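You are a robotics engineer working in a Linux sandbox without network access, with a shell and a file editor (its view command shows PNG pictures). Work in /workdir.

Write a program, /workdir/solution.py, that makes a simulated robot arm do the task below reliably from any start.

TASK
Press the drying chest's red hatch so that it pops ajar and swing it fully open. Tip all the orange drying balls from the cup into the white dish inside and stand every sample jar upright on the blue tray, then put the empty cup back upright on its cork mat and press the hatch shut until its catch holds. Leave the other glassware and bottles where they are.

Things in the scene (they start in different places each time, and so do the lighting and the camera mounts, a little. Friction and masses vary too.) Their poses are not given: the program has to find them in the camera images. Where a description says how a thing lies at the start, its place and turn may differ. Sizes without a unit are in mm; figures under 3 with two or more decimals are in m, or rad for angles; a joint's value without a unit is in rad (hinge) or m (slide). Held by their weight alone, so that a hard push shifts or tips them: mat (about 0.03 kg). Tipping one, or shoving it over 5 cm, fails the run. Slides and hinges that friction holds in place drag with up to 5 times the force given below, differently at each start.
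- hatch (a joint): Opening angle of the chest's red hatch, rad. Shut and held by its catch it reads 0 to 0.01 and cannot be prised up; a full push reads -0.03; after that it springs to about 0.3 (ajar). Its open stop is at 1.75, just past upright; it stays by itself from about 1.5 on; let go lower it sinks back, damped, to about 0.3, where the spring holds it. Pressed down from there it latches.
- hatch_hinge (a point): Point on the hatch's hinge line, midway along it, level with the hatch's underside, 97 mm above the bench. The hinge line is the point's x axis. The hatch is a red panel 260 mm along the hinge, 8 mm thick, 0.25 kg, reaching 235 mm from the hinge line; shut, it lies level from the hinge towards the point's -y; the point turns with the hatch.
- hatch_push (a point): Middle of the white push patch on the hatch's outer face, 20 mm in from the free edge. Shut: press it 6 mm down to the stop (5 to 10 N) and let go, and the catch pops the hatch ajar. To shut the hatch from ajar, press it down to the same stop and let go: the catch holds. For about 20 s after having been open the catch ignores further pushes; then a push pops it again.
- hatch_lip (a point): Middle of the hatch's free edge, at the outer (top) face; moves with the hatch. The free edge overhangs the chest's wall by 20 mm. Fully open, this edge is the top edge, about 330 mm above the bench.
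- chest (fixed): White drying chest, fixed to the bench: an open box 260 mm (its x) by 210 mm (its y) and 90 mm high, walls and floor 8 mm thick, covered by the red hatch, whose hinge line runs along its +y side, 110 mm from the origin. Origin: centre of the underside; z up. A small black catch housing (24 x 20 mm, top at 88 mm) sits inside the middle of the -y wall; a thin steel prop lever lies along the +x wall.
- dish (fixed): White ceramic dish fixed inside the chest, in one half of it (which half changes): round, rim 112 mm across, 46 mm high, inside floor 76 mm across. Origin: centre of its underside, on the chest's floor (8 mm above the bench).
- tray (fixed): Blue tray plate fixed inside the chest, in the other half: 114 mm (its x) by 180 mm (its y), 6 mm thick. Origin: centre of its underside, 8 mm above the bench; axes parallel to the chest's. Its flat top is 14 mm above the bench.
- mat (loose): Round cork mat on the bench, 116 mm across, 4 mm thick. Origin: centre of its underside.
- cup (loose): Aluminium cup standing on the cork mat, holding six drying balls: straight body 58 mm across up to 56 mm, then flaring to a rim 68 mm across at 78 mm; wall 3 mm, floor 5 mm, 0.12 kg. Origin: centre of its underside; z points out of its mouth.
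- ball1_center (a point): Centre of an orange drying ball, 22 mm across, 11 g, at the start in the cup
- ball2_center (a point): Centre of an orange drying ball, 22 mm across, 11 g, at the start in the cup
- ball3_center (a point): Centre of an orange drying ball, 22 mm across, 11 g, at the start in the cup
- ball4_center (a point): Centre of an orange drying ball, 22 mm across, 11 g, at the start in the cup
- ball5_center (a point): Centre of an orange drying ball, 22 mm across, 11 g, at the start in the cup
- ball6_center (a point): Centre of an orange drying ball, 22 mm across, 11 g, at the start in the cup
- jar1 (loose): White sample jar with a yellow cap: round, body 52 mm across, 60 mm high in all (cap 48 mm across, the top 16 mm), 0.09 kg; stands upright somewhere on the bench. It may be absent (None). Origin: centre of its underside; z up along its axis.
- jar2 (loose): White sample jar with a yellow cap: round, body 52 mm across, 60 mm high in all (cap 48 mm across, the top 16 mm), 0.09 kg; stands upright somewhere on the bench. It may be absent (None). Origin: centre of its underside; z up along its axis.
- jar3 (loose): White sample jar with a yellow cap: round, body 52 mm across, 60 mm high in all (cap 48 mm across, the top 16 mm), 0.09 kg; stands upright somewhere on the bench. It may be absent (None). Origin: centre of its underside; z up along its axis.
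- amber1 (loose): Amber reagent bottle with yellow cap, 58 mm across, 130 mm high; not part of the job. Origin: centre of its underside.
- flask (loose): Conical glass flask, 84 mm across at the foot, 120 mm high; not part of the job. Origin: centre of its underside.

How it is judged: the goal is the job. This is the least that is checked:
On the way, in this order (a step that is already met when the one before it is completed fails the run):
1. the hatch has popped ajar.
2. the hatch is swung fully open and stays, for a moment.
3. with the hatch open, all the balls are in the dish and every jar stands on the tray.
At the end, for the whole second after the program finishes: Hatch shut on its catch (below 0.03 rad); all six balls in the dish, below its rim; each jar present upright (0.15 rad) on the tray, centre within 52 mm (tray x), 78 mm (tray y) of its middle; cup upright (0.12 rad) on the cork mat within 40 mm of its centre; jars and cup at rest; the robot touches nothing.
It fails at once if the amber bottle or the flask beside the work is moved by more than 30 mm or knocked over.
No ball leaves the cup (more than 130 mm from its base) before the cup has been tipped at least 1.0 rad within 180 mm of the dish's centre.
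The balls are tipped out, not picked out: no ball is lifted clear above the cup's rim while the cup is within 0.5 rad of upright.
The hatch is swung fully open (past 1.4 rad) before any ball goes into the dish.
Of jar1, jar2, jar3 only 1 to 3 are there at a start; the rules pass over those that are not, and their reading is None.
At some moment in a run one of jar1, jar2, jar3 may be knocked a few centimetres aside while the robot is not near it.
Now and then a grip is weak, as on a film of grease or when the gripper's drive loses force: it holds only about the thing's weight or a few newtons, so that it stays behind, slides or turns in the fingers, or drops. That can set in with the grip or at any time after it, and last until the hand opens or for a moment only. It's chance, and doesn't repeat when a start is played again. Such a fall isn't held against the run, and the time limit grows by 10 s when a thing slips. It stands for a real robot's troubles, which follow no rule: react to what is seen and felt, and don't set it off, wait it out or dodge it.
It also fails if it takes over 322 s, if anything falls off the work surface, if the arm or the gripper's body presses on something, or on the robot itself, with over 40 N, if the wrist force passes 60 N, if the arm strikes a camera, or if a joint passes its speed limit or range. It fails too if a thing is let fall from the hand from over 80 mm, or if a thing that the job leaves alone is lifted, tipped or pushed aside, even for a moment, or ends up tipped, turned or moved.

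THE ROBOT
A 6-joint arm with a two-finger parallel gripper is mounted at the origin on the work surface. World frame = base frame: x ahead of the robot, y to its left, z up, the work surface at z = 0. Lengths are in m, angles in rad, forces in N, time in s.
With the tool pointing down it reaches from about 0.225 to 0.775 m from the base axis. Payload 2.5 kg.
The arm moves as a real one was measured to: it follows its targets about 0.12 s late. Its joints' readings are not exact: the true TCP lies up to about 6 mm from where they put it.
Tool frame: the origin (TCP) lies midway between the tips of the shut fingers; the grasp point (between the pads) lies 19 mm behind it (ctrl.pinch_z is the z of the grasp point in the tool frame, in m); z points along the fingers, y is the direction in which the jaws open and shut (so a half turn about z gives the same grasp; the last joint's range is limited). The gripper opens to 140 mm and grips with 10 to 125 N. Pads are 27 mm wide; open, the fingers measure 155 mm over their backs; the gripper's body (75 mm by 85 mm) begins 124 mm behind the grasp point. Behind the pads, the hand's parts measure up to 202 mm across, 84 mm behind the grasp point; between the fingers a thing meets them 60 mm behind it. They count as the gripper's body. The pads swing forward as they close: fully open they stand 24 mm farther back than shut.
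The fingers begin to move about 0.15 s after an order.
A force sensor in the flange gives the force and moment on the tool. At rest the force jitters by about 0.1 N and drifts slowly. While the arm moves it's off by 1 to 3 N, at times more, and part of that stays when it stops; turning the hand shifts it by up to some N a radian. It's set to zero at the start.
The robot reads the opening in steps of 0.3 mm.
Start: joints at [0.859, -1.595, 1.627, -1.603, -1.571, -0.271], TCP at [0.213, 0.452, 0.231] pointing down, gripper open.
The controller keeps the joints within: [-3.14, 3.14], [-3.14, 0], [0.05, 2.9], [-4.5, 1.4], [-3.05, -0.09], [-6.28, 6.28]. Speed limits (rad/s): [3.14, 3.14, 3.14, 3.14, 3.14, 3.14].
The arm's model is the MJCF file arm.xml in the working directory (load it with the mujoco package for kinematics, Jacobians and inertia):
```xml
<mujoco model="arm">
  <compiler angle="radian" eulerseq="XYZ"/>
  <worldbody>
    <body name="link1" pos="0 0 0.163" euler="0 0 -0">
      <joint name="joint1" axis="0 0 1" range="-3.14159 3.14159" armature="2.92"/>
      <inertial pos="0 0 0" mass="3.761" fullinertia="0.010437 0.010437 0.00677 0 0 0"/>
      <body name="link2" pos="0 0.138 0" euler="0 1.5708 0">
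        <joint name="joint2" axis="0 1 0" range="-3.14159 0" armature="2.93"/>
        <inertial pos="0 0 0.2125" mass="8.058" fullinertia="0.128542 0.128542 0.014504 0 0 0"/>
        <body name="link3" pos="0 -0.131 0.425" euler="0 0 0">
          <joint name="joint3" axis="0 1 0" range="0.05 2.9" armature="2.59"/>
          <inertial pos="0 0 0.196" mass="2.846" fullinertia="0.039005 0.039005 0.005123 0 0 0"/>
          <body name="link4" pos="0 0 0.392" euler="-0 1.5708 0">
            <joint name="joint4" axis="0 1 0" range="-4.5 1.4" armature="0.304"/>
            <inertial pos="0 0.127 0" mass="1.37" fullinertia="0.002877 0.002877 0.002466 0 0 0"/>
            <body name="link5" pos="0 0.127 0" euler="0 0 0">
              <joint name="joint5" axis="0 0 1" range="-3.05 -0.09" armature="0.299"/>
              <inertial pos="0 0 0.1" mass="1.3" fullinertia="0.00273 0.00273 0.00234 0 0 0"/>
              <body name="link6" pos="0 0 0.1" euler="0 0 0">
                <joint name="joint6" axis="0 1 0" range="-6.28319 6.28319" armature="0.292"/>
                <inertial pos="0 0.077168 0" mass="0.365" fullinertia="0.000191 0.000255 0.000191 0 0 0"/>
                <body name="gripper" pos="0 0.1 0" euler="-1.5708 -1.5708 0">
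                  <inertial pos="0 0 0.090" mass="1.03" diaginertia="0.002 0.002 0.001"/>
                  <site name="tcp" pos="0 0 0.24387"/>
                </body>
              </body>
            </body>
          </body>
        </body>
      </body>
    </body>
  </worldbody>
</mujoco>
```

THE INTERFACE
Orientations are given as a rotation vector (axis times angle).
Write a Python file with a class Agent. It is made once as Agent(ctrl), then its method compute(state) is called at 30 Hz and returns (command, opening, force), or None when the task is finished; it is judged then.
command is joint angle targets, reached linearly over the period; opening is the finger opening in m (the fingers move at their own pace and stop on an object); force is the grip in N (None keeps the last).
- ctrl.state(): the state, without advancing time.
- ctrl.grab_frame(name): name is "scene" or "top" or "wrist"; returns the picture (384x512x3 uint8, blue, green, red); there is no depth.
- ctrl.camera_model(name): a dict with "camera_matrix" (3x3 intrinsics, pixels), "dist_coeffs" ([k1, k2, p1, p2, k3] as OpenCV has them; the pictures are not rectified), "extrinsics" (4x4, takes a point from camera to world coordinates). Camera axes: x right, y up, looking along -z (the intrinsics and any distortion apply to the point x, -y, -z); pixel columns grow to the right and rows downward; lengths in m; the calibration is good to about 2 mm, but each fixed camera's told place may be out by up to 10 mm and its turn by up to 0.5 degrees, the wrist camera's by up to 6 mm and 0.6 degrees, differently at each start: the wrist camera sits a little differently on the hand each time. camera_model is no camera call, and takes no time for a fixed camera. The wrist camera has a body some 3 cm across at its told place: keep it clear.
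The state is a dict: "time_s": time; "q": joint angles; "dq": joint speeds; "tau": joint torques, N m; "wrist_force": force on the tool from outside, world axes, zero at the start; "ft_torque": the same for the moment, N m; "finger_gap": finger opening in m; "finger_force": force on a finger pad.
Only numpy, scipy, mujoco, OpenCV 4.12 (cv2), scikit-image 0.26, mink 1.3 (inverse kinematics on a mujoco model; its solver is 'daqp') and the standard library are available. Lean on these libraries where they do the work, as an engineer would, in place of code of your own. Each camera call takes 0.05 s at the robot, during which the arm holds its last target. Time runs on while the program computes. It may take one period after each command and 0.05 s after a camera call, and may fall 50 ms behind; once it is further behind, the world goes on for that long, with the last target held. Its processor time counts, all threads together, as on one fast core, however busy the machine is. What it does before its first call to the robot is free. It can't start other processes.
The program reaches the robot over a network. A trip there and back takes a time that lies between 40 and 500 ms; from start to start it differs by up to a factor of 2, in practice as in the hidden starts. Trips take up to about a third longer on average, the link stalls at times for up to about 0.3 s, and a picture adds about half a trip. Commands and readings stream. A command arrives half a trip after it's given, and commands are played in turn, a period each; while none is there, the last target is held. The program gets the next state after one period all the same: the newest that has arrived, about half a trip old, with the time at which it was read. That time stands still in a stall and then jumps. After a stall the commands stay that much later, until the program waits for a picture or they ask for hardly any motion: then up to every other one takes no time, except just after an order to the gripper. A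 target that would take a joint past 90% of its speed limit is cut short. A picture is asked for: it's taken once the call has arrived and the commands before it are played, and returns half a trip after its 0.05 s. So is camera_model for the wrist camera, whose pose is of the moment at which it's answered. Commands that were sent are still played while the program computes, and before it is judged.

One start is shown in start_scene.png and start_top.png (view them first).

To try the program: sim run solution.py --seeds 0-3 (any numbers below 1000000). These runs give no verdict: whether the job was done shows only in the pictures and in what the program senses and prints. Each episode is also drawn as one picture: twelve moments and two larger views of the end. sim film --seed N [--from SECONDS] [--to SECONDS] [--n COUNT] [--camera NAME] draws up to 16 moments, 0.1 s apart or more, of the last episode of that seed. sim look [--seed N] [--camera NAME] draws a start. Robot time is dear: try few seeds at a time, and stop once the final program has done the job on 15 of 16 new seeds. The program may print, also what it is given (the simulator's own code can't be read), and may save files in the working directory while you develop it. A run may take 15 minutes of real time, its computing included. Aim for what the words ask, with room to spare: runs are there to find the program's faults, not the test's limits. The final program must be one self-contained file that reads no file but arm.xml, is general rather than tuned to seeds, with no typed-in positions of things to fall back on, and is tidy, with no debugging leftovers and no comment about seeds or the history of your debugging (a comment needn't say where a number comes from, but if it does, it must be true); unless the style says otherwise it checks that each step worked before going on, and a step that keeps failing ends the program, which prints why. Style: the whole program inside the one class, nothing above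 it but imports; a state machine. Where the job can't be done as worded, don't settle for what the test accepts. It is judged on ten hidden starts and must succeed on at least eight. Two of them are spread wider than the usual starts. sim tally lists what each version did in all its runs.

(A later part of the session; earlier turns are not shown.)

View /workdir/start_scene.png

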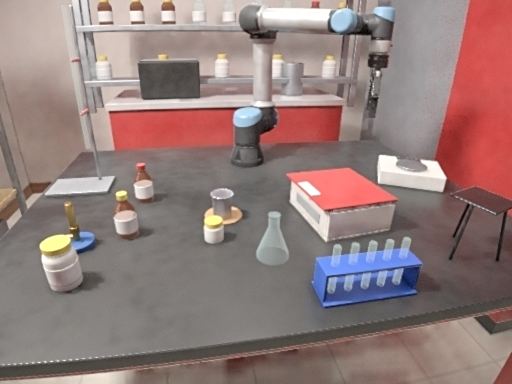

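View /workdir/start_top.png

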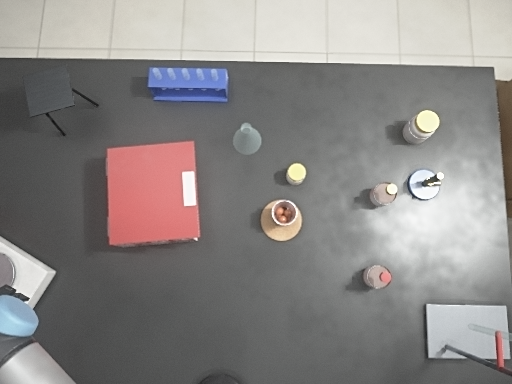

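```bash
cd /workdir && wc -l solution.py && time sim run solution.py --seeds 219,222 > dev/val_fix.txt 2>&1; cat dev/val_fix.txt | cut -c1-200; cat dev/audit.py
```

```bash
cd /workdir && sed -n 1,520p solution.py
```

```bash
cd /workdir && sed -n '521,$p' solution.py
```

```text
1278 solution.py
seed 219: ran (151.43 s, 1.62 s of it while the program computed)
  peaks (forces smoothed over 0.04 s; joint_speed as a share of its limit): {'wrist_N': 32.97, 'joint_speed': 0.54}
  printed:
       7.4 s  survey_bench
      13.4 s  pop_hatch
      23.8 s  swing_hatch
      32.6 s  survey_chest
      34.1 s  check_tray
      34.2 s  find_jar
      37.6 s  pick_jar
      42.6 s  place_jar
      52.5 s  check_tray
      53.9 s  find_jar
      56.4 s  pick_jar
      60.9 s  place_jar
      71.2 s  check_tray
      72.9 s  find_jar
      76.0 s  pick_jar
      80.5 s  place_jar
      91.3 s  check_tray
      92.7 s  check_cup
      94.6 s  pick_cup
     100.3 s  pour
     115.0 s  return_cup
     127.3 s  check_cup
     129.8 s  check_dish
     133.0 s  lower_hatch
     139.8 s  latch_hatch
     150.0 s  done
seed 222: ran (146.08 s, 1.44 s of it while the program computed)
  peaks (forces smoothed over 0.04 s; joint_speed as a share of its limit): {'wrist_N': 33.56, 'joint_speed': 0.53}
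  printed:
       7.5 s  survey_bench
      14.0 s  pop_hatch
      24.8 s  swing_hatch
      33.7 s  survey_chest
      35.1 s  check_tray
      35.4 s  find_jar
      38.0 s  pick_jar
      42.8 s  place_jar
      53.0 s  check_tray
      54.5 s  find_jar
      58.9 s  pick_jar
      63.6 s  place_jar
      75.4 s  check_tray
      77.1 s  search_bench
      86.1 s  check_tray
      87.4 s  check_cup
      90.0 s  pick_cup
      95.1 s  pour
     109.7 s  return_cup
     121.4 s  check_cup
     123.5 s  check_dish
     127.3 s  lower_hatch
     134.1 s  latch_hatch
     144.6 s  done
seed 219 drawn, picture: /workdir/pics/film_59_219.png
seed 222 drawn, picture: /workdir/pics/film_59_222.png
2 run
import re,subprocess,cv2,numpy as np
txt=open('dev/val1.txt').read()+open('dev/val2.txt').read()
A=[];B=[]
def film(s,t,cam):
    o=subprocess.run(f'sim film --seed {s} --from {t} --to {t+.1} --n 1 --camera {cam}',shell=True,capture_output=True,text=True).stdout
    return cv2.imread(o.split()[-1])
for m in re.finditer(r'seed (\d+): ran \(([\d.]+) s.*?([\d.]+) s  lower_hatch',txt,re.S):
    s,T,t=int(m[1]),float(m[2]),float(m[3])
    w=film(s,t-.2,'wrist');a=film(s,0,'top');b=film(s,T-.3,'top')
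    if s==200: print(w.shape)
    W=w.shape[1] if w.shape[1]<1.5*w.shape[0] else int(w.shape[0]*4/3)
    r=lambda im:cv2.resize(im[:,:W],(512,384))
    w,a,b=r(w),r(a),r(b);w=w[:230,110:400].copy();cv2.putText(w,str(s),(5,222),0,.6,(0,255,0),2)
    A.append(cv2.resize(w,None,fx=1.4,fy=1.4));g=lambda im:cv2.cvtColor(im,6)
    B.append(np.vstack([a[70:310,170:490],b[70:310,170:490]]))
cv2.imwrite('dev/v.png',np.vstack([np.hstack(A[i:i+4]) for i in range(0,16,4)]))
B+=[B[0]*0]*2
cv2.imwrite('dev/v1.png',np.vstack([np.hstack(B[i:i+6]) for i in range(0,18,6)]))

real	5m22.278s
user	0m0.053s
sys	0m0.013s
```

```text
from collections import Counter
from itertools import product

import cv2
import mink
import mujoco
import numpy as np
from scipy.interpolate import CubicSpline
from scipy.optimize import least_squares
from scipy.spatial.transform import Rotation
from skimage.segmentation import watershed


class Agent:
    """Opens the drying chest, loads it with the jars and the balls, and shuts it again.

    A state machine: each state is a generator method that yields once per control period
    and returns the next state. When every check passes, the states follow in this order:

        find_chest, survey_bench, pop_hatch, swing_hatch, survey_chest,
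        check_tray, find_jar, pick_jar, place_jar (these four for each jar), search_bench,
        check_cup, pick_cup, pour, return_cup, check_cup, check_dish, lower_hatch, latch_hatch

    A hand pose is (x, y, z, heading, lean) of the grasp point. The heading points to the
    side that carries the camera, a positive lean moves the wrist to that side, and the jaws
    always open level. The chest's frame has x along the hinge and y towards the hinge.
    """

    class Failure(Exception):
        """The job cannot go on."""

    class Upset(Exception):
        """A motion was cut short; its arguments are the state that deals with it and why."""

    PERIOD = 1 / 30
    TRIES = 4
    REACH = (0.24, 0.82)
    BASE_TURN_LIMIT = 1.15      # keeps the wrist of a leaning hand over the surveyed bench

    HINGE_Y, HINGE_Z = 0.110, 0.097
    HATCH_HALF, HATCH_LENGTH, HATCH_TOP = 0.130, 0.235, 0.105
    PATCH_Y, STOP_Z = -0.105, 0.0985
    FLOOR_Z, BACK_WALL_Y = 0.008, 0.097
    TRAY_Z, DISH_Z, DISH_R = 0.014, 0.054, 0.056
    MAT_Z, MAT_R = 0.004, 0.058
    CUP_H, CUP_R, RIM_R = 0.078, 0.029, 0.034
    JAR_H, JAR_R, CAP_R = 0.060, 0.026, 0.024
    BOTTLE_H, BOTTLE_CAP_Z = 0.132, 0.12
    FLASK_STEPS = ((0.043, 0.025), (0.036, 0.05), (0.027, 0.08), (0.018, 0.122))    # (radius, height)
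    BALL_R, BALLS = 0.011, 6

    OPEN = 0.14
    PRESS_FORCES = (28, 34, 40)     # the catch only lets go well into its springy stop
    JAR_FORCE, CUP_FORCE = 20, 30
    CARRY_Z = 0.145             # underside of a carried thing, above the tallest bottle
    FINGER_ROW = 203            # the fingers show below this row of the wrist picture
    RIM_SCORE = 0.25            # share of a standing cup's rim that must show as an edge
    POUR_START, POUR_END = 0.6, 1.85

    def __init__(self, ctrl):
        self.ctrl = ctrl
        self.arm = mujoco.MjModel.from_xml_path("arm.xml")
        self.config = mink.Configuration(self.arm)
        self.task = mink.FrameTask("tcp", "site", 1.0, 0.3, lm_damping=1e-2)
        self.state = self.q = self.pose = None
        self.opening, self.force = self.OPEN, self.JAR_FORCE
        self.wrist_model = self.first_top = None
        self.mount = None               # the wrist camera in the tool frame
        self.top_fix = np.eye(4)        # correction of the top camera's told pose
        self.z_error = 0.0              # height by the joint readings minus true height
        self.chest = None               # (x, y, yaw)
        self.ajar = None                # angle at which the spring holds the hatch
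        self.tray = self.dish = self.mat = self.cup = None
        self.obstacles = []             # (x, y, radius, height) of things to be left alone
        self.jars = []                  # (x, y) of jars still to be put on the tray
        self.seated = []                # (x, y) of jars on the tray
        self.false_jars = []            # (x, y) of yellow patches that proved to be no jar
        self.spilt = []                 # (x, y) of balls beside the dish
        self.jar_count = 0
        self.searched = False           # the bench has been searched since the last jar was moved
        self.target = self.lying = None  # the jar in work and, if it lies, the heading of its cap
        self.grip = None                # hand pose of the latest grasp
        self.hold = None                # how the cup sits in the hand, see cup_pose
        self.hold_as_seen = None        # the same as the camera saw it before the lift
        self.cup_is_full, self.cup_lifts = True, 0
        self.held_gap = None
        self.firm_at = 0.0              # when the grip last had its force
        self.failures, self.presses = Counter(), Counter()
        self.running = self.find_chest()

    def compute(self, state):
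        self.state = state
        if self.q is None:
            self.q = np.array(state["q"])
            tool = self.tool_frame(self.q)
            self.pose = np.r_[self.grasp_point(self.q), np.arctan2(tool[1, 0], tool[0, 0]), 0]
        while True:
            try:
                next(self.running)
                return self.q, self.opening, self.force
            except StopIteration as end:
                if end.value is None:
                    self.say("done")
                    return None
                self.say(end.value.__name__)
                self.running = end.value()
            except self.Upset as upset:
                self.running = self.recover(*upset.args)
            except self.Failure as failure:
                self.say(f"giving up: {failure}")
                return None

    def say(self, text):
        print(f"{self.state['time_s']:6.1f} s  {text}")

    def retry(self, next_state, why):
        """Count a failed check and go to next_state, unless it has failed too often."""
        self.failures[why] += 1
        if self.failures[why] >= self.TRIES:
            raise self.Failure(why)
        self.say(f"retrying: {why}")
        return next_state

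    def recover(self, next_state, why):
        """The state that follows an Upset."""
        yield
        return self.retry(next_state, why)

    # ------------------------------------------------------------------ states: looking

    def find_chest(self):
        """Find the chest from above, then calibrate both cameras on its hatch."""
        told = self.ctrl.camera_model("wrist")
        self.mount = np.linalg.inv(self.tool_frame(self.q)) @ told["extrinsics"]
        self.wrist_model = told
        self.top_fix = np.eye(4)
        top = yield from self.look("top")
        self.chest = self.rough_chest(top)
        if self.chest is None:
            return self.retry(self.find_chest, "no red hatch in the top picture")
        self.chest, _, _ = self.fit_hatch([top], free_mount=False)
        seen_from_top = self.chest_frame()
        views = []
        for turn, aside in ((np.pi, (-0.06, 0)), (np.pi / 2, (0, -0.06)), (0, (-0.06, 0))):
            above = self.in_chest(*aside, 0)[:2]
            yield from self.move(self.view_pose(above, 0.55, self.front + turn))
            views.append((yield from self.look("wrist")))
        self.chest, correction, inliers = self.fit_hatch(views, free_mount=True)
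        if inliers < 0.6:
            yield from self.move(self.view_pose(self.chest[:2] * 0.6, 0.55, self.front))
            return self.retry(self.find_chest, "the hatch's outline does not fit the pictures")
        self.mount = self.mount @ correction
        self.top_fix = self.chest_frame() @ np.linalg.inv(seen_from_top)
        self.first_top = dict(top, pose=self.top_fix @ top["pose"])
        return self.survey_bench

    def survey_bench(self):
        """Map the mat, the jars and everything that must not be touched."""
        top = self.first_top
        self.mat = self.find_mat(top)
        if self.mat is None:
            raise self.Failure("no cork mat in the top picture")
        self.cup = self.mat
        views = yield from self.look_over_bench()
        self.map_bench(views, top)
        return self.pop_hatch

    # ------------------------------------------------------------------ states: the hatch

    def pop_hatch(self):
        self.opening = 0
        yield from self.move(self.hatch_tip(0, self.PATCH_Y, 0.2))
        yield from self.press_patch("pop")
        self.ajar = yield from self.measure_hatch()
        if self.ajar < 0.15:
            return self.retry(self.pop_hatch, "the hatch did not pop ajar")
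        return self.swing_hatch

    def swing_hatch(self):
        """Slide the shut fingers under the lip and lift it along its arc."""
        def under(angle, radius, below):
            return self.hatch_tip(-0.035, *self.on_hatch(angle, radius, -below), lean=np.pi / 4)

        self.opening = 0
        outside = under(self.ajar, 0.275, 0.03)
        yield from self.move(self.raised(outside, 0.24))
        yield from self.move(outside)
        yield from self.move(under(self.ajar, 0.21, 0.03), speed=0.1)
        arc = [under(a, 0.21, np.interp(a, (0.3, 1.2), (0.03, 0.01)))
               for a in np.linspace(self.ajar, 1.68, 20)[1:]]
        yield from self.move(*arc, speed=0.11)
        yield from self.wait(0.3)
        yield from self.move(self.hatch_tip(0, 0.03, 0.35))
        self.opening = self.OPEN
        yield from self.wait(0.8)
        view = yield from self.look("wrist")
        if self.find_tray(view) is None:
            yield from self.wait(3)
            return self.retry(self.swing_hatch, "the hatch did not stay open")
        return self.survey_chest

    def survey_chest(self):
        view = yield from self.look_in_chest()
        self.tray = self.find_tray(view)
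        if self.tray is None:
            return self.retry(self.survey_chest, "cannot make out the tray")
        self.dish = self.find_dish(view)
        return self.check_tray

    def lower_hatch(self):
        """Reach behind the open hatch and follow it down to where the spring holds it."""
        def behind(angle, clear):
            upright = np.clip((angle - 0.4) / 1.2, 0, 1)    # a lean and a near contact keep it in reach
            y, z = self.on_hatch(angle, 0.21, 0.008 + 0.02 * np.sin(angle) + clear)
            return self.hatch_tip(-0.09 * upright, y, z, lean=0.3 * upright)

        self.opening = 0
        start = behind(1.75, 0.022)
        yield from self.move(self.hatch_tip(-0.09, 0.04, 0.355, lean=0.3))
        yield from self.move(self.raised(start, self.pose[2]))
        yield from self.move(start)
        yield from self.move(*[behind(a, 0.004) for a in np.linspace(1.7, 0.4, 18)], speed=0.09)
        return self.latch_hatch

    def latch_hatch(self):
        arc = [self.hatch_tip(0, *self.on_hatch(a, 0.215, 0.012)) for a in np.linspace(0.4, 0.05, 6)]
        yield from self.move(*arc, speed=0.06)
        yield from self.press_patch("latch")
        angle = yield from self.measure_hatch()
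        if angle > 0.05:
            return self.retry(self.latch_hatch, "the catch did not hold")
        return None

    def press_patch(self, purpose):
        """Press the patch to its stop, harder at each try. The stop also tells the arm's
        error in height."""
        force = self.PRESS_FORCES[min(self.presses[purpose], len(self.PRESS_FORCES) - 1)]
        self.presses[purpose] += 1
        yield from self.move(self.hatch_tip(0, self.PATCH_Y, self.HATCH_TOP + 0.011), speed=0.15)
        if (yield from self.feel_down(0.028, force, lead=0.0018)):
            yield from self.wait(0.3)
            self.z_error = self.tool_frame(self.state["q"])[2, 3] - self.STOP_Z
            self.pose[:3] = self.grasp_point(self.q)
        yield from self.move(self.hatch_tip(0, self.PATCH_Y, 0.21), speed=0.12)

    def measure_hatch(self):
        yield from self.move(self.hatch_tip(0, 0, 0.24))
        view = yield from self.look("wrist")
        return self.hatch_angle(view)

    # ------------------------------------------------------------------ states: the jars

    def check_tray(self):
        """See which jars stand on the tray and choose what to do next."""
        view = yield from self.look_in_chest()
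        inside = self.caps_in_chest(view)
        if len(inside) < len(self.seated):
            view = yield from self.look_in_chest(self.to_chest(self.tray)[0])
            inside = self.caps_in_chest(view)
        self.seated = [cap["centre"] for cap in inside if self.is_seated(cap)]
        strays = [cap["centre"] for cap in inside
                  if not self.is_seated(cap) and not self.is_near(cap["centre"], self.false_jars, 0.02)]
        self.jars = strays + sorted((xy for xy in self.jars if not self.over_chest(xy)),
                                    key=lambda xy: np.linalg.norm(xy - self.chest[:2]))
        if self.jars and len(self.seated) < 3:
            if self.free_slot() is None:
                self.seated.sort(key=lambda xy: abs(self.to_chest(xy)[1]))
                self.jars.insert(0, self.seated.pop(0))
            self.target = self.jars.pop(0)
            return self.find_jar
        if len(self.seated) < 3 and not self.searched:
            return self.search_bench
        if len(self.seated) < max(self.jar_count, 1):
            self.false_jars = []
            return self.retry(self.search_bench, "a jar is nowhere to be seen")
        return self.check_cup

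    def search_bench(self):
        views = yield from self.look_over_bench()
        yield from self.move(self.hatch_tip(0, 0, 0.25))
        views.append((yield from self.look("top")))
        self.jars = []
        for view in views:
            for cap in self.loose_caps(view):
                if not self.is_near(cap["centre"], self.jars + self.false_jars, 0.045):
                    self.jars.append(cap["centre"])
        self.searched = True
        return self.check_tray

    def find_jar(self):
        """Look straight down at the jar, which may have been moved or have fallen."""
        self.searched = False
        for _ in range(3):
            view = yield from self.look_down_at(self.target)
            caps = self.loose_caps(view, self.floor_at(self.target))
            cap = self.nearest(caps, self.target, 0.11)
            if cap is None:
                self.false_jars.append(self.target)
                return self.retry(self.check_tray, "no jar where one was expected")
            moved = np.linalg.norm(cap["centre"] - self.target)
            self.target = cap["centre"]
            if moved < 0.025:
                break
        others = [other["centre"] for other in caps if other is not cap]
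        self.jars = others + [xy for xy in self.jars if np.linalg.norm(xy - self.target) > 0.08
                              and not self.is_near(xy, others, 0.045)]
        self.jar_count = max(self.jar_count, len(self.seated) + 1)
        if self.is_upright_jar(cap):
            return self.pick_jar
        self.target, self.lying = self.lying_jar(view, cap)
        return self.right_jar

    def pick_jar(self):
        floor = self.floor_at(self.target)
        options = [(np.r_[self.target, floor + height, self.front + turn, 0], gap,
                    0.002 * abs(turn) + 0.3 * (height - 0.032) + 0.6 * (0.08 - gap))
                   for height, gap, turn in product((0.032, 0.046, 0.058), (0.08, 0.064),
                                                    np.radians(np.arange(-90, 90, 15)))]
        yield from self.approach(*self.best_pose(options))
        view = self.whole((yield from self.look("wrist")))
        if self.nearest(self.caps(view, floor), self.target, 0.009) is None:
            yield from self.move(self.raised(self.pose, 0.19))
            return self.retry(self.find_jar, "the jar moved while the hand came")
        if not (yield from self.grasp(self.JAR_FORCE, self.JAR_R)):
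            return self.retry(self.find_jar, "no firm grip on the jar")
        return self.place_jar

    def place_jar(self):
        """Carry the jar over the tray's far end, from where the rest of the tray is in view."""
        height = self.grip[2] - self.floor_at(self.target)
        carry, hover = self.CARRY_Z + height, 0.12 + height
        over = np.r_[self.in_chest(self.to_chest(self.tray)[0], 0.05, carry), self.front, 0]
        yield from self.move(self.raised(self.pose, carry), speed=0.2, watch=self.watch_jar)
        yield from self.move(over, self.raised(over, hover), speed=0.3, watch=self.watch_jar)
        view = self.whole((yield from self.look("wrist")))
        slid = self.jar_slide(view, hover - height + self.JAR_H)
        if self.over_chest(self.target):
            slid += self.TRAY_Z - self.FLOOR_Z
        slot = self.free_slot([cap["outline"] for cap in self.caps_in_chest(view)
                               if self.to_chest(cap["centre"])[1] < 0.03])
        if slot is None:
            yield from self.park_jar(height, 0, slid)
            self.jars.append(self.target)
            return self.retry(self.check_tray, "no free place on the tray")
        yield from self.move(np.r_[slot, hover, self.front, 0], speed=0.2, watch=self.watch_jar)
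        yield from self.set_down(self.raised(self.pose, self.TRAY_Z + height), slid, 0.064, self.watch_jar)
        self.seated.append(slot)
        return self.check_tray

    def park_jar(self, height, lean, doubt):
        """Put the held jar down on a free spot of the bench."""
        yield from self.move(self.raised(self.pose, 0.19), speed=0.15, watch=self.watch_jar)
        spot, gap = self.best_pose([(np.r_[xy, height, self.front + turn, lean], 0.08, 0.002 * abs(turn))
                                    for xy, turn in product(self.free_spots(), np.linspace(-3, 3, 13))])
        yield from self.move(self.raised(spot, 0.19), watch=self.watch_jar)
        yield from self.set_down(spot, doubt, gap, self.watch_jar)
        self.target = spot[:2]

    def right_jar(self):
        """Take a lying jar with a leaning hand and stand it on a free spot of the bench.
        Where there is no room to lean, only lay it there."""
        height = self.floor_at(self.target) + self.JAR_R + 0.006
        options = []
        for lean, flip, gap in product((0.785, 0.6, 0.95, 0), (0, 1), (0.08, 0.064)):
            heading = self.front + self.wrap(self.lying + flip * np.pi - self.front)
            cost = 0.03 * abs(lean - 0.785) + 0.6 * (0.08 - gap) + 0.02 * (lean == 0)
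            options.append((np.r_[self.target, height, heading, -lean if flip else lean], gap, cost))
        yield from self.approach(*self.best_pose(options))
        if not (yield from self.grasp(self.JAR_FORCE, self.JAR_R)):
            return self.retry(self.find_jar, "no firm grip on the fallen jar")
        yield from self.park_jar(0.031, self.grip[4] - np.sign(self.grip[4]) * np.pi / 2, 0.004)
        return self.retry(self.find_jar, "a jar had fallen over")

    def watch_jar(self):
        if self.state["finger_gap"] < self.held_gap - 0.012:
            raise self.Upset(self.let_go, "the jar slipped out of the fingers")

    def let_go(self):
        """Rise with the emptied hand and take stock again."""
        self.held_gap, self.searched = None, False
        yield from self.move(self.raised(self.pose, max(self.pose[2], 0.2)), speed=0.2)
        yield from self.move(np.r_[self.pose[:4], 0])
        return self.check_tray

    # ------------------------------------------------------------------ states: the cup

    def check_cup(self):
        """Find the mat and the cup, and see whether the cup has still to be emptied or moved."""
        view = yield from self.look_down_at(self.mat)
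        self.mat, _ = self.find_ring([view], self.mat, 0.03, self.MAT_Z, [self.MAT_R])
        self.cup, score = self.find_rim(view, self.mat, 0.07)
        if score < self.RIM_SCORE:
            return self.retry(self.check_cup, "the cup is not standing by its mat")
        if np.linalg.norm(self.cup - self.mat) > 0.025:
            view = yield from self.look_down_at(self.cup)
            self.cup, _ = self.find_rim(view, self.cup, 0.02)
        self.cup_is_full = bool(self.find_balls(view, self.cup, 0.022, self.MAT_Z + 0.016))
        if self.cup_is_full or np.linalg.norm(self.cup - self.mat) > 0.028:
            return self.pick_cup
        return self.check_dish

    def pick_cup(self):
        """Take the cup below its flare, with a leaning hand that can make the whole pour."""
        options = [(np.r_[self.cup, self.MAT_Z + height, self.front + turn, -np.radians(lean)], gap,
                    0.002 * abs(turn) + 0.0006 * (55 - lean) + 0.6 * (0.086 - gap))
                   for (lean, height), gap, turn in product(
                       ((55, 0.035), (45, 0.032), (38, 0.030)), (0.086, 0.074),
                       np.radians(np.arange(-195, 210, 15)))]
        world = self.world(2 * self.CUP_R, with_cup=False)

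        def can_pour(pose, q):
            hold = (pose[2] - self.MAT_Z, 0, pose[4])
            path = self.route(pose, q, self.pour_poses(pose, hold))
            return path is not None and self.clearance(world, path) > 0.004

        pose, gap = self.best_pose(options, with_cup=False, check=can_pour)
        self.hold = np.array([pose[2] - self.MAT_Z, 0, pose[4]])
        yield from self.approach(pose, gap)
        if not (yield from self.grasp(self.CUP_FORCE, self.CUP_R)):
            return self.retry(self.check_cup, "no firm grip on the cup")
        self.cup_lifts += 1
        if self.cup_lifts > 6:
            raise self.Failure("the cup keeps having to be taken again")
        self.hold_as_seen = self.measure_hold((yield from self.look("wrist")))
        return self.pour if self.cup_is_full else self.return_cup

    def pour(self):
        """Carry the cup over the dish, lower it in stages and tip it slowly."""
        lifted, staged, *tipping = self.pour_poses(self.grip, self.hold)
        yield from self.move(lifted, speed=0.15, watch=self.watch_cup)
        yield from self.check_hold()
        yield from self.move(staged, speed=0.22, turn_speed=1.1, watch=self.watch_cup)
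        yield from self.check_hold()
        yield from self.move((staged + tipping[0]) / 2, speed=0.07, watch=self.watch_cup)
        yield from self.move(*tipping[:6], speed=0.07, turn_speed=0.45, watch=self.watch_cup)
        yield from self.move(*tipping[6:], speed=0.05, turn_speed=0.1, watch=self.watch_cup)
        yield from self.wait(0.7)
        return self.return_cup

    def return_cup(self):
        """Go back along the pour and stand the cup on its mat, however it sits in the hand."""
        lifted, *pouring = self.pour_poses(self.grip, self.hold)
        passed = [pose for pose in pouring[::-1] if pose[4] < self.pose[4]]
        if passed:
            yield from self.move(*passed, speed=0.15, turn_speed=0.9, watch=self.watch_cup_lost)
        if np.linalg.norm(self.pose[:2] - lifted[:2]) < 0.005:
            lifted[2] = max(self.pose[2], self.grip[2] + 0.03)
        yield from self.move(lifted, watch=self.watch_cup_lost)
        slip = yield from self.measure_slip()
        places = (self.mat, (self.mat + self.cup) / 2, self.cup)
        spot, gap = self.best_pose(
            [(self.cup_pose(np.r_[xy, self.MAT_Z], self.grip[3] + turn, 0, self.hold + slip), gap,
              0.01 * abs(turn) + 0.3 * np.linalg.norm(xy - self.mat) + 0.6 * (0.086 - gap))
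             for xy, turn, gap in product(places, (0, -0.4, 0.4, -0.9, 0.9), (0.086, 0.074))
             if np.linalg.norm(xy - self.mat) < 0.029], with_cup=False)
        yield from self.move(self.raised(spot, max(self.pose[2], spot[2] + 0.02)),
                             watch=self.watch_cup_lost)
        yield from self.set_down(spot, 0.008 if slip.any() else 0.004, gap, self.watch_cup_lost)
        return self.check_cup

    def check_dish(self):
        view = yield from self.look_down_at(self.dish)
        if len(self.find_balls(view, self.dish, 0.045, 0.024)) < self.BALLS:
            view = yield from self.look_down_at(self.tray)      # sees under the dish's flare
            self.spilt = [xy for xy in self.find_balls(view, self.chest[:2], 0.15, 0.02, 2 * self.BALLS)
                          if self.over_chest(xy, -0.012) and np.linalg.norm(xy - self.dish) > 0.047]
            if not self.spilt:
                return self.retry(self.check_cup, "not all the balls are in the dish")
            return self.retry(self.fetch_ball, "a ball lies beside the dish")
        view = yield from self.look_in_chest()
        if sum(map(self.is_seated, self.caps_in_chest(view))) < self.jar_count:
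            return self.retry(self.check_tray, "a jar has left its place on the tray")
        return self.lower_hatch

    def fetch_ball(self):
        """Put a ball that bounced out of the dish back into it."""
        options = []
        for ball, turn, lean, shift in product(self.spilt, np.radians(np.arange(-90, 90, 22.5)),
                                               (0, -0.3, 0.3), (0, -0.007, 0.007)):
            on_tray = abs(self.to_chest(ball)[0] - self.to_chest(self.tray)[0]) < 0.057
            tip_z = (self.TRAY_Z if on_tray else self.FLOOR_Z) + 0.002 + 0.0135 * abs(lean)
            heading = self.front + turn
            pose = np.r_[ball + shift * np.array([np.cos(heading), np.sin(heading)]), tip_z, heading, lean]
            pose[:3] += self.ctrl.pinch_z * self.rotation(pose)[:, 2]
            options += [(pose, gap, 0.01 * abs(lean) + 0.5 * abs(shift) + 0.8 * (0.034 - gap))
                        for gap in (0.034, 0.027)]
        yield from self.approach(*self.best_pose(options))
        if (yield from self.grasp(self.JAR_FORCE, self.BALL_R)):
            yield from self.move(self.raised(self.pose, self.pose[2] + 0.065), speed=0.1)
            yield from self.move(np.r_[self.dish, self.pose[2:4], 0], speed=0.1)
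            yield from self.move(self.raised(self.pose, 0.062), speed=0.1)
            yield from self.release(0.034)
        return self.check_dish

    def measure_slip(self):
        """How the cup's hold has changed since the grasp; zeros if too little to tell."""
        view = yield from self.look("wrist")
        self.watch_cup_lost()
        hold = self.measure_hold(view)
        before, now = self.rim_pixels(view, np.array([self.hold_as_seen, hold]), self.RIM_R)
        slip = hold - self.hold_as_seen
        return slip * (np.linalg.norm(now - before, axis=1).mean() > 7 or abs(slip[2]) > 0.15)

    def check_hold(self):
        if (yield from self.measure_slip()).any():
            raise self.Upset(self.return_cup, "the cup slid in the fingers")

    def watch_cup(self):
        self.watch_cup_lost()
        if self.state["finger_force"] > 0.35 * self.force:
            self.firm_at = self.state["time_s"]
        if self.state["time_s"] > self.firm_at + 0.12 or self.state["finger_gap"] > self.held_gap + 0.003:
            raise self.Upset(self.return_cup, "the grip on the cup went weak")

    def watch_cup_lost(self):
        if self.state["finger_gap"] < self.held_gap - 0.012:
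            raise self.Upset(self.let_go, "the cup slipped out of the fingers")

    def cup_pose(self, base, heading, tip, hold):
        """Hand pose for the cup's underside at base, tipped towards the heading. The hold
```

```text
        is the grasp point's height in the cup, its offset towards the heading, and the
        hand's lean at which the cup is upright."""
        height, ahead, upright = hold
        turn = Rotation.from_euler("ZY", (heading, tip))
        return np.r_[base + turn.apply((ahead, 0, height)), heading, upright + tip]

    def pour_poses(self, grip, hold):
        """Poses from the lifted cup to the tipped one. The lip stays by the dish's middle and
        as low as the dish's rim and the chest's back wall allow, so that the balls fall softly."""
        dish_x, dish_y = self.to_chest(self.dish)
        poses = [self.raised(grip, self.CARRY_Z + hold[0]),
                 self.cup_pose(self.in_chest(dish_x, dish_y, self.CARRY_Z), self.front, self.POUR_START, hold)]
        for tip in np.linspace(1.0, self.POUR_END, 12):
            behind_lip = self.CUP_H * np.sin(tip) + (self.RIM_R + self.CUP_R) * max(np.cos(tip), 0)
            y = min(dish_y + 0.007, self.BACK_WALL_Y - 0.009 - behind_lip)
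            z = self.DISH_Z + 0.001 + max(0, (dish_y + self.DISH_R - y) / np.tan(tip))
            lip_in_cup = Rotation.from_euler("ZY", (self.front, tip)).apply((self.RIM_R, 0, self.CUP_H))
            poses.append(self.cup_pose(self.in_chest(dish_x, y, z) - lip_in_cup, self.front, tip, hold))
        return poses

    # ------------------------------------------------------------------ grasping

    def way_out(self, pose):
        """Poses that take the open hand from a grasp up to travelling height."""
        back = pose.copy()
        back[:3] -= 0.06 * self.rotation(pose)[:, 2]
        return [back, self.raised(back, 0.19)]

    def best_pose(self, options, with_cup=True, check=None):
        """Of (pose, opening, cost) options, the reachable one with the most room."""
        worlds = {gap: self.world(gap, with_cup) for gap in {option[1] for option in options}}
        paths, ranked = {}, []
        for pose, gap, cost in options:
            key = pose.tobytes()
            if key not in paths:
                back, above = self.way_out(pose)
                start = self.route(self.pose, self.q, [above], step=3)
                rest = None if start is None else self.route(above, start[-1], [back, pose])
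                paths[key] = None if rest is None else np.r_[start[1:], rest]
            path = paths[key]
            if path is not None and (pose[4] == 0 or np.abs(path[-1, 0]) < self.BASE_TURN_LIMIT):
                room = self.clearance(worlds[gap], path)
                if room > 0:
                    ranked.append((room - cost - 2 * max(0, 0.006 - room), pose, gap, path[-1]))
        for _, pose, gap, q in sorted(ranked, key=lambda entry: -entry[0]):
            if check is None or check(pose, q):
                return pose, gap
        raise self.Failure("there is no room for the hand")

    def approach(self, pose, gap):
        back, above = self.way_out(pose)
        self.opening, self.grip = gap, pose.copy()
        yield from self.move(above)
        yield from self.move(back, speed=0.2)

    def grasp(self, force, radius):
        """Close on the round thing just approached; back off if it is not firmly held."""
        gap = self.opening
        yield from self.move(self.grip, speed=0.08, watch=self.bump_watch())
        yield from self.settle()
        self.opening, self.force = 0, force
        yield from self.wait_for_fingers(lambda now: now < gap - 0.003)
        self.held_gap, self.firm_at = self.state["finger_gap"], self.state["time_s"]
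        if abs(self.held_gap - 2 * radius) < 0.006 and self.state["finger_force"] > 0.5 * force:
            return True
        yield from self.release(gap)
        return False

    def set_down(self, pose, doubt, gap, watch):
        """Lower the held thing by feel, from doubt higher than usual, and let go."""
        bump, free = self.bump_watch(), self.state["wrist_force"][2]
        yield from self.move(self.raised(pose, pose[2] + 0.006 + doubt), speed=0.12,
                             watch=lambda: (watch(), bump()))
        yield from self.settle()
        if self.state["wrist_force"][2] < free + 6:
            yield from self.feel_down(0.014 + 2 * doubt, force=4, lead=0.0013)
        yield from self.release(gap)

    def release(self, gap):
        self.opening, self.held_gap = gap, None
        yield from self.wait_for_fingers(lambda now: now > gap - 0.002)
        yield from self.move(*self.way_out(self.pose), speed=0.18)

    def bump_watch(self):
        """A watch that cuts a descent short when the hand meets something."""
        rest = self.state["wrist_force"][2]

        def watch():
            if self.state["wrist_force"][2] - rest > 15:
                raise self.Upset(self.back_off, "the hand met something on the way down")
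        return watch

    def back_off(self):
        self.q = np.array(self.state["q"])
        self.pose[:3] = self.grasp_point(self.q)
        yield from self.release(max(self.opening, self.state["finger_gap"] + 0.014))
        return self.let_go

    def wait_for_fingers(self, arrived):
        """Wait until the fingers are at rest at an opening that satisfies arrived."""
        deadline = self.state["time_s"] + 3
        gap, since = self.state["finger_gap"], self.state["time_s"]
        while self.state["time_s"] < deadline:
            yield
            if abs(self.state["finger_gap"] - gap) > 0.0005:
                gap, since = self.state["finger_gap"], self.state["time_s"]
            elif arrived(gap) and self.state["time_s"] > since + 0.2:
                return

    # ------------------------------------------------------------------ motion

    def move(self, *poses, speed=0.35, turn_speed=1.6, watch=None):
        """Move smoothly through the poses, calling watch in every period."""
        path = self.route(self.pose, self.q, poses)
        if path is None:
            raise self.Failure(f"cannot reach {np.round(poses[-1], 2)}")
        dense = self.interpolate(self.pose, poses)
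        steps = np.diff(dense, axis=0)
        times = np.max([np.linalg.norm(steps[:, :3], axis=1) / speed,
                        np.linalg.norm(steps[:, 3:], axis=1) / turn_speed,
                        np.abs(np.diff(path, axis=0)).max(1) / 1.7], axis=0)
        if times.sum() < 1e-3:
            return
        times = np.r_[0, np.cumsum(times + 1e-4)]
        cruise = np.ones(int(times[-1] / self.PERIOD) + 1)
        progress = np.cumsum(np.convolve(cruise, np.hanning(17)))
        for row in CubicSpline(times, np.c_[path, dense])(progress / progress[-1] * times[-1]):
            self.q, self.pose = row[:6], row[6:]
            yield
            if watch:
                watch()
        self.pose = dense[-1]

    def feel_down(self, depth, force, lead):
        """Go down until the wrist feels the force. The target stays within lead of the
        measured height, which bounds the force however late the readings are."""
        yield from self.settle()
        rest = []
        for _ in range(5):
            rest.append(self.state["wrist_force"][2])
            yield
        floor = self.pose[2] - depth
        deadline = self.state["time_s"] + 15
        while (felt := self.state["wrist_force"][2] - np.mean(rest)) < force:
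            height = self.grasp_point(self.state["q"])[2]
            if height < floor + 0.0003 or self.state["time_s"] > deadline:
                return False
            if felt > 8:
                lead += 0.0004 * self.PERIOD
            self.pose[2] = max(floor, self.pose[2] - 0.008 * self.PERIOD, height - lead)
            self.q = self.solve(self.pose, self.q, tolerance=1e-5)
            yield
        return True

    def wait(self, seconds):
        for _ in range(round(seconds / self.PERIOD)):
            yield

    def settle(self):
        for _ in range(75):
            if np.abs(self.state["q"] - self.q).max() < 0.0006:
                return
            yield

    def look_down_at(self, xy):
        if self.over_chest(xy):
            return (yield from self.look_in_chest(self.to_chest(xy)[0]))
        self.opening = self.OPEN
        heading = np.arctan2(xy[1], xy[0]) - 0.7
        yield from self.move(self.view_pose(xy, 0.41, heading))
        return (yield from self.look("wrist"))

    def look_in_chest(self, x=0.0):
        self.opening = self.OPEN
        yield from self.move(self.hatch_tip(x, 0.075, 0.26))
        return (yield from self.look("wrist"))

    def look_over_bench(self):
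        """Overlapping wrist pictures of the bench before the chest, from near to far."""
        self.opening = self.OPEN
        views = []
        for shift in (-0.17, 0, 0.17):
            yield from self.move(self.view_pose(self.bench_middle + (shift, 0), 0.55, 0))
            views.append((yield from self.look("wrist")))
        return views

    # ------------------------------------------------------------------ kinematics

    def tool_frame(self, q):
        self.config.update(q)
        return self.config.get_transform_frame_to_world("tcp", "site").as_matrix()

    def grasp_point(self, q):
        return self.tool_frame(q)[:3] @ (0, 0, self.ctrl.pinch_z, 1) - (0, 0, self.z_error)

    @staticmethod
    def rotation(pose):
        return Rotation.from_euler("ZYX", (pose[3], pose[4], np.pi)).as_matrix()

    @staticmethod
    def wrap(angle):
        return (angle + np.pi) % (2 * np.pi) - np.pi

    @staticmethod
    def raised(pose, z):
        return np.r_[pose[:2], z, pose[3:]]

    def solve(self, pose, q, tolerance=2e-4):
        """Joint angles near q for the pose, or None."""
        target = np.eye(4)
        target[:3, :3] = self.rotation(pose)
        target[:3, 3] = pose[:3] - self.ctrl.pinch_z * target[:3, 2] + (0, 0, self.z_error)
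        self.task.set_target(mink.SE3.from_matrix(target))
        self.config.update(q)
        for _ in range(15):
            if np.abs(self.task.compute_error(self.config)).max() < tolerance:
                return self.config.q
            velocity = mink.solve_ik(self.config, [self.task], 1.0, "daqp", 1e-9, limits=[])
            self.config.integrate_inplace(velocity, 1.0)
        return None

    @staticmethod
    def interpolate(start, poses, step=1):
        dense = [np.array(start, float)]
        for pose in poses:
            count = np.abs((pose - dense[-1]) / (0.025, 0.025, 0.025, 0.15, 0.15)).max() / step
            dense.extend(np.linspace(dense[-1], pose, int(count) + 2)[1:])
        return np.array(dense)

    def route(self, start, q, poses, step=1):
        """Joint path along straight lines through the poses, or None if out of range."""
        low, high = self.arm.jnt_range.T
        path = [q]
        for pose in self.interpolate(start, poses, step)[1:]:
            q = self.solve(pose, q)
            if q is None or np.any(q < low + 0.08) or np.any(q > high - 0.08):
                return None
            path.append(q)
        return np.array(path)

    @property
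    def front(self):
        """Heading from the hinge towards the hatch's lip."""
        return self.chest[2] - np.pi / 2

    def chest_frame(self, chest=None):
        x, y, yaw = self.chest if chest is None else chest
        frame = np.eye(4)
        frame[:3, :3] = Rotation.from_euler("z", yaw).as_matrix()
        frame[:2, 3] = x, y
        return frame

    def in_chest(self, x, y, z):
        """World points from coordinates in the chest's frame."""
        return np.stack(np.broadcast_arrays(x, y, z, 1.0), -1) @ self.chest_frame()[:3].T

    def to_chest(self, xy):
        return (xy - self.chest[:2]) @ self.chest_frame()[:2, :2]

    def on_hatch(self, angle, radius, above):
        """Chest (y, z) of a point at radius from the hinge, above the hatch's underside."""
        return (self.HINGE_Y - radius * np.cos(angle) + above * np.sin(angle),
                self.HINGE_Z + radius * np.sin(angle) + above * np.cos(angle))

    def hatch_tip(self, x, y, z, lean=0.0):
        """Pose, square to the chest, with the fingertips at the chest coordinates."""
        pose = np.r_[self.in_chest(x, y, z), self.front, lean]
        pose[:3] += self.ctrl.pinch_z * self.rotation(pose)[:, 2]
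        return pose

    def view_pose(self, xy, height, heading):
        """Pose that has the wrist camera at the height straight above xy."""
        pose = np.r_[xy, height, heading, 0]
        pose[:3] -= self.rotation(pose) @ (self.mount[:3, 3] - (0, 0, self.ctrl.pinch_z))
        return pose

    # ------------------------------------------------------------------ places

    @staticmethod
    def is_near(xy, places, distance):
        return any(np.linalg.norm(xy - place[:2]) < distance for place in places)

    def in_reach(self, xy):
        distance = np.linalg.norm(xy, axis=-1)
        return (self.REACH[0] < distance) & (distance < self.REACH[1])

    def over_chest(self, xy, margin=0.0):
        return np.all(np.abs(self.to_chest(xy)) < (0.13 + margin, 0.105 + margin), axis=-1)

    @property
    def bench_middle(self):
        """At mid reach, and as far before the chest as an overview still shows its front."""
        return np.array([np.mean(self.REACH), self.in_chest(0, -0.43, 0)[1]])

    def floor_at(self, xy):
        return self.TRAY_Z if self.over_chest(xy) else 0.0

    def free_slot(self, outlines=()):
        """Where the next jar goes, clear of the seated ones and of the outlines of any caps:
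        as near as may be to the tray's far end, else its near end, else its middle."""
        around = np.linspace(0, 2 * np.pi, 24)
        circle = self.CAP_R * np.c_[np.cos(around), np.sin(around)]
        taken = self.to_chest(np.vstack([(0, 0), *outlines, *(xy + circle for xy in self.seated)]))
        tray = self.to_chest(self.tray)
        offsets = np.mgrid[0.004:0.025:0.002, -0.06:0.061:0.002].reshape(2, -1).T
        places = tray + offsets * (-np.sign(tray[0]), 1)
        inner = self.BACK_WALL_Y - self.JAR_R - 0.009
        places[:, 1] = np.clip(places[:, 1], -inner, inner)
        apart = np.abs(places[:, None] - taken)
        room = np.linalg.norm(apart, axis=2).min(1)
        fits = (room > self.JAR_R + 0.005) & ~np.all(apart < (0.044, 0.018), axis=2).any(1)
        liking = [0.3 * np.linalg.norm(offsets - best, axis=1) + 0.01 * rank
                  for rank, best in enumerate(((0.004, 0.06), (0.004, -0.06), (0.018, 0)))]
        cost = np.min(liking, axis=0) - np.minimum(room, 0.036) + ~fits
        return self.in_chest(*places[cost.argmin()], 0)[:2] if fits.any() else None

    def free_spots(self):
        """A few places on the surveyed bench that are far from everything on it."""
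        grid = self.bench_middle + np.mgrid[-0.2:0.15:0.03, -0.15:0.25:0.03].reshape(2, -1).T
        grid = grid[(np.abs(np.linalg.norm(grid, axis=1) - 0.53) < 0.12) & ~self.over_chest(grid, 0.09)]
        taken = np.array([place[:2] for place in self.obstacles + self.jars + [self.mat, self.cup]])
        room = np.linalg.norm(grid[:, None] - taken, axis=2).min(1)
< truncated lines 323-499 >
..., centre, half, z, radii, step=0.001, signed=False, allowed=None):
        """Centre and score of the best level circle at the height z near centre."""
        maps = [self.ring_scores(view, centre, half, z, radii, step, signed) for view in views]
        grid = maps[0][0]
        score = cv2.GaussianBlur(np.mean([m[1] for m in maps], axis=0), (0, 0), 0.8)
        if allowed is not None:
            score = score * allowed(grid)
        best = np.unravel_index(score.argmax(), score.shape)
        return grid[best], score[best]

    # ------------------------------------------------------------------ finding things

    def rough_chest(self, view):
        """Chest (x, y, yaw) from the red rectangle and the side that has the white patch."""
        red = self.colour(view, (-10, 7), 30, 50)
        panels = [blob for least in (20, 35, 50, 65)        # glare pales the hatch, its glow reddens the bench
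                  for blob in self.blobs(view, red & (view["redness"] > least), self.HATCH_TOP)]

        def misfit(blob):
            return max(abs(blob["width"] - self.HATCH_LENGTH), abs(blob["length"] - 2 * self.HATCH_HALF))

        panel = min(panels, key=misfit, default=None)
        if panel is None or misfit(panel) > 0.05:
            return None
        ranked = []
        for yaw in self.wrap(panel["angle"] + np.arange(4) * np.pi / 2):
            inset = self.HATCH_LENGTH / 2 - self.HINGE_Y
            chest = np.r_[panel["middle"] + inset * np.array([-np.sin(yaw), np.cos(yaw)]), yaw]
            points = np.array([[(x, self.PATCH_Y, self.HATCH_TOP, 1) for x in (-0.08, -0.02, 0.02, 0.08)]])
            redness = self.sample(view, view["redness"], points @ self.chest_frame(chest)[:3].T)[0]
            ranked.append((redness @ (1, -1, -1, 1), tuple(chest)))
        return np.array(max(ranked)[1])

    def hatch_outline(self):
        """Points (x, y) round the shut hatch, clear of the patch, and their outward normals."""
        lip = self.HINGE_Y - self.HATCH_LENGTH
        xs, ys = np.linspace(-0.11, 0.11, 23), np.linspace(lip + 0.02, self.HINGE_Y - 0.02, 20)
        rows = [(x, self.HINGE_Y, 0, 1) for x in xs] + [(x, lip, 0, -1) for x in xs if abs(x) > 0.065]
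        rows += [(side * self.HATCH_HALF, y, side, 0) for side in (-1, 1) for y in ys]
        return np.hsplit(np.array(rows), 2)

    def fit_hatch(self, views, free_mount):
        """Fit the chest's pose, and if asked a correction of the camera's mount, to the
        shut hatch's edges. Also returns the share of the edge points that fit."""
        points, normals = self.hatch_outline()
        offsets = np.linspace(-0.028, 0.028, 113)
        lines = points[:, None] + offsets[:, None] * normals[:, None]
        edges = []
        for view in views:
            world = self.in_chest(lines[..., 0], lines[..., 1], self.HATCH_TOP)
            red = self.sample(view, view["redness"], world)
            fall = -np.gradient(cv2.GaussianBlur(red, (13, 1), 2), axis=1)
            edges.append(self.project(view, world[np.arange(len(world)), fall.argmax(1)]))

        def correction(values):
            frame = np.eye(4)
            frame[:3, :3] = Rotation.from_rotvec(values[6:] * free_mount).as_matrix()
            frame[:3, 3] = values[3:6] * free_mount
            return frame

        def misfit(values):
            turn = self.chest_frame(values[:3])[:2, :2]
            errors = []
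            for view, pixels in zip(views, edges):
                seen = self.unproject(view, pixels, self.HATCH_TOP, view["pose"] @ correction(values))
                errors.append((((seen - values[:2]) @ turn - points) * normals).sum(1) * 1000)
            return np.r_[np.concatenate(errors), values[3:6] / 0.006, values[6:] / 0.006]

        values = np.r_[self.chest, np.zeros(6)]
        for loss in ("soft_l1", "cauchy"):
            values = least_squares(misfit, values, loss=loss, x_scale=0.01).x
        return values[:3], correction(values), np.mean(np.abs(misfit(values)[:-6]) < 2.5)

    def hatch_angle(self, view):
        """The angle, up to 0.6 rad, at which the hatch's outline best bounds the red."""
        points, normals = self.hatch_outline()
        angles = np.arange(-0.04, 0.6, 0.01)[:, None]
        red, usable = [], 1
        for offset in (-0.003, 0.003):
            x, y = (points + offset * normals).T
            world = self.in_chest(x, *self.on_hatch(angles, self.HINGE_Y - y, 0.008))
            red.append(self.sample(view, view["redness"], world))
            usable = usable * self.sample(view, view["usable"], world)
        return angles[((red[0] - red[1]) * usable).sum(1).argmax(), 0]

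    def caps(self, view, floor=0.0):
        """Yellow patches, measured at the height of a standing jar's cap. Each is cut out at
        half its own chroma, to cope with glare and reflections; touching caps are parted."""
        least, brightness = (20, 200) if view["name"] == "top" else (30, 80)
        mask = self.colour(view, (20, 40), least, brightness)
        _, labels, stats, _ = cv2.connectedComponentsWithStats(np.uint8(mask))
        chroma = np.ptp(view["image"], axis=2)
        found = []
        for label in np.flatnonzero(stats[1:, cv2.CC_STAT_AREA] > 30) + 1:
            patch = labels == label
            peak = np.percentile(chroma[patch], 90)
            if peak > 1.4 * least:
                patch &= chroma > 0.5 * peak
                depth = cv2.distanceTransform(np.uint8(patch), cv2.DIST_L2, 5)
                count, parts = cv2.connectedComponents(np.uint8(depth > 0.7 * depth.max()))
                parts = watershed(-depth, parts, mask=patch) if count > 2 else patch
                for part in range(1, count):
                    found += self.blobs(view, parts == part, floor + self.JAR_H - 0.007)
        return [cap for cap in found if cap["width"] > 0.011 and cap["length"] > 0.022
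                and np.linalg.norm(cap["centre"]) < 1.0]

    def caps_in_chest(self, view):
        return [cap for cap in self.caps(view, self.TRAY_Z) if self.over_chest(cap["centre"], -0.012)]

    def loose_caps(self, view, floor=0.0):
        """Caps of jars, standing or lying, that are not yet on the tray."""
        return [cap for cap in self.caps(view, floor)
                if 0.038 < cap["length"] < 0.066 and self.in_reach(cap["centre"])
                and self.floor_at(cap["centre"]) == floor
                and not self.is_near(cap["centre"], self.seated + [self.cup], 0.035)
                and not self.is_near(self.unproject(view, cap["pixel"], self.BOTTLE_CAP_Z)[0], self.obstacles, 0.028)]

    @staticmethod
    def is_upright_jar(cap):
        return 0.041 < cap["width"] < 0.060 and cap["length"] < 0.066

    def is_seated(self, cap):
        off_centre = np.abs(self.to_chest(cap["centre"]) - self.to_chest(self.tray))
        return self.is_upright_jar(cap) and bool(np.all(off_centre < (0.044, 0.074)))

    def lying_jar(self, view, cap):
        """Centre of a lying jar and the heading from its foot to its cap."""
        axis_z = self.floor_at(cap["centre"]) + self.JAR_R
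        centre = self.unproject(view, cap["pixel"], axis_z + 0.008)[0]
        red = view["image"][..., 2].astype(np.float32)
        ranked = []
        for heading in cap["angle"] + np.array([-1, 1]) * np.pi / 2:
            along, across = np.array([[np.cos(heading), np.sin(heading)], [-np.sin(heading), np.cos(heading)]])
            lines = np.array([[np.r_[centre - back * along + side * reach * across, axis_z]
                               for back, side in product(np.linspace(0.016, 0.046, 8), (-1, 1))]
                              for reach in (0.019, 0.032)])
            inside, outside = self.sample(view, red, lines)
            ranked.append((np.abs(inside - outside).mean(), heading, *(centre - 0.022 * along)))
        _, heading, *middle = max(ranked)
        return np.array(middle), heading

    def jar_slide(self, view, cap_z):
        """How far the top of the held jar's cap is below cap_z."""
        blue, green, _ = cv2.split(view["image"].astype(np.float32))
        yellow = (green - blue) / (green + 10)
        slide, x, y = np.mgrid[-0.004:0.04:0.002, -0.004:0.005:0.002, -0.004:0.005:0.002].reshape(3, -1, 1)
        around = np.linspace(0, 2 * np.pi, 32, endpoint=False)
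        inside, outside = (self.sample(view, yellow, np.stack(np.broadcast_arrays(
            self.pose[0] + x + radius * np.cos(around), self.pose[1] + y + radius * np.sin(around),
            cap_z - slide), -1)) for radius in (self.CAP_R - 0.001, self.CAP_R + 0.001))
        return max(slide[(inside - outside).mean(1).argmax(), 0], 0.0)

    def find_rim(self, view, near, within):
        return self.find_ring([view], near, within, self.MAT_Z + self.CUP_H,
                              [self.RIM_R, self.RIM_R - 0.003])

    def rim_pixels(self, view, holds, radius):
        """Where a circle on the held cup's rim shows, for each of the holds (see cup_pose)."""
        height, ahead, upright = holds.T[..., None]
        sin, cos = np.sin(self.pose[4] - upright), np.cos(self.pose[4] - upright)
        around = np.linspace(0, 2 * np.pi, 28, endpoint=False)
        x, y, z = radius * np.cos(around) - ahead, radius * np.sin(around), self.CUP_H - height
        rim = np.stack(np.broadcast_arrays(x * cos + z * sin, y, z * cos - x * sin), -1)
        turn = Rotation.from_euler("z", self.pose[3]).as_matrix()
        return self.project(view, rim @ turn.T + self.pose[:3]).astype(np.float32)

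    def measure_hold(self, view):
        """The hold for which the cup's rim best follows the picture's edges."""
        slopes = np.dstack(np.gradient(view["shade"])[::-1])
        best = self.hold
        for ranges in (np.s_[-0.010:0.03:0.002, -0.016:0.017:0.002, -0.48:0.9:0.04],
                       np.s_[-0.003:0.0031:0.00075, -0.003:0.0031:0.00075, -0.08:0.081:0.016]):
            holds = best + np.mgrid[ranges].reshape(3, -1).T
            score = -0.08 * np.abs(holds[:, 2] - self.hold[2])
            for radius in (self.RIM_R, self.RIM_R - 0.003):
                pixels = self.rim_pixels(view, holds, radius)
                tangent = np.roll(pixels, 1, 1) - np.roll(pixels, -1, 1)
                tx, ty = np.moveaxis(tangent / np.linalg.norm(tangent, axis=2, keepdims=True), 2, 0)
                gx, gy = np.moveaxis(cv2.remap(slopes, pixels, None, cv2.INTER_LINEAR), 2, 0)
                score += self.edginess(np.abs(gx * ty - gy * tx), gx * tx + gy * ty).mean(1)
            best = holds[score.argmax()]
        return best

    def find_balls(self, view, centre, within, z, most=BALLS):
        """Centres of the orange balls near centre, taken to lie at the height z."""
        ticks = np.arange(-within - 0.015, within + 0.015, 0.001)
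        grid = np.stack(np.broadcast_arrays(centre[0] + ticks, centre[1] + ticks[:, None], z), -1)
        orange = self.sample(view, np.float32(self.colour(view, (4, 19), 85, 50)), grid)
        disc = cv2.getStructuringElement(cv2.MORPH_ELLIPSE, (19, 19)).astype(np.float32)
        allowed = np.linalg.norm(grid[..., :2] - centre, axis=-1) < within
        balls = []
        while len(balls) < most:
            fill = cv2.filter2D(orange, -1, disc / disc.sum(), borderType=cv2.BORDER_CONSTANT) * allowed
            row, column = np.unravel_index(fill.argmax(), fill.shape)
            if fill[row, column] < 0.55:
                break
            balls.append(grid[row, column, :2])
            cv2.circle(orange, (int(column), int(row)), 11, 0, -1)
        return balls

    def find_mat(self, view):
        discs = [b for b in self.blobs(view, self.colour(view, (8, 27), 32, 70), self.MAT_Z)
                 if 0.085 < b["width"] and b["length"] < 0.14 and self.in_reach(b["centre"])]
        rings = [self.find_ring([view], b["centre"], 0.03, self.MAT_Z, [self.MAT_R], 0.002) for b in discs]
        return max(rings, key=lambda ring: ring[1])[0] if rings else None

    def map_bench(self, close_views, top):
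        """Sort what stands on the bench into jars and obstacles; the close views count first."""
        self.jars, self.obstacles = [], []

        def is_new(xy):
            known = self.jars + [self.mat] + self.obstacles
            return not (self.over_chest(xy, 0.02) or self.is_near(xy, known, 0.05))

        for views in (close_views, [top]):
            caps = [(view, cap) for view in views for cap in self.caps(view)]
            for _, cap in caps:
                if self.is_upright_jar(cap) and self.in_reach(cap["centre"]) and is_new(cap["centre"]):
                    self.jars.append(cap["centre"])
            for view, cap in caps:
                bottle = self.unproject(view, cap["pixel"], self.BOTTLE_CAP_Z)[0]
                if cap["width"] > 0.023 and is_new(bottle) and not self.is_near(cap["centre"], self.jars, 0.03):
                    self.obstacles.append((*bottle, 0.045 if cap["width"] > 0.05 else 0.031, self.BOTTLE_H))
            for view in views:
                for cap in self.blobs(view, self.colour(view, (-10, 5), 70, 110), self.BOTTLE_CAP_Z):
                    if 0.018 < cap["width"] < 0.05 and is_new(cap["centre"]):
                        self.obstacles.append((*cap["centre"], 0.033, self.BOTTLE_H))
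        for blue in self.blobs(top, self.colour(top, (100, 125), 60, 60), 0.02):
            if blue["width"] > 0.05:
                along = np.array([np.cos(blue["angle"]), np.sin(blue["angle"])])
                for offset in np.linspace(-0.5, 0.5, 5) * (blue["length"] - blue["width"]):
                    self.obstacles.append((*(blue["middle"] + offset * along), blue["width"] / 2, 0.14))
        self.map_flask(close_views + [top])

    def map_flask(self, views):
        """Find the flask by the faint disc of its foot; a near tie counts as a second flask."""
        def vacant(grid):
            free = self.in_reach(grid) & ~self.over_chest(grid, 0.03)
            for place in self.jars + [self.mat] + self.obstacles:
                free &= np.linalg.norm(grid - place[:2], axis=-1) > 0.06
            return free

        best = 0
        for _ in range(2):
            flask, score = self.find_ring(views, self.mat, 0.45, 0.004, [0.041], 0.003, True, vacant)
            best = max(best, score)
            if score > 0.75 * best:
                self.obstacles += [(*flask, radius, height) for radius, height in self.FLASK_STEPS]

    def find_tray(self, view):
        """Centre of the tray, or None if it is not wholly to be seen."""
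        for blue in self.blobs(self.whole(view), self.colour(view, (100, 125), 70, 50), self.TRAY_Z):
            if self.over_chest(blue["middle"]) and 0.09 < blue["width"] and 0.16 < blue["length"]:
                return blue["middle"]
        return None

    def find_dish(self, view):
        other_half = self.in_chest(-self.to_chest(self.tray)[0], 0, 0)[:2]
        return self.find_ring([view], other_half, 0.035, self.DISH_Z,
                              [self.DISH_R, self.DISH_R - 0.003])[0]
```

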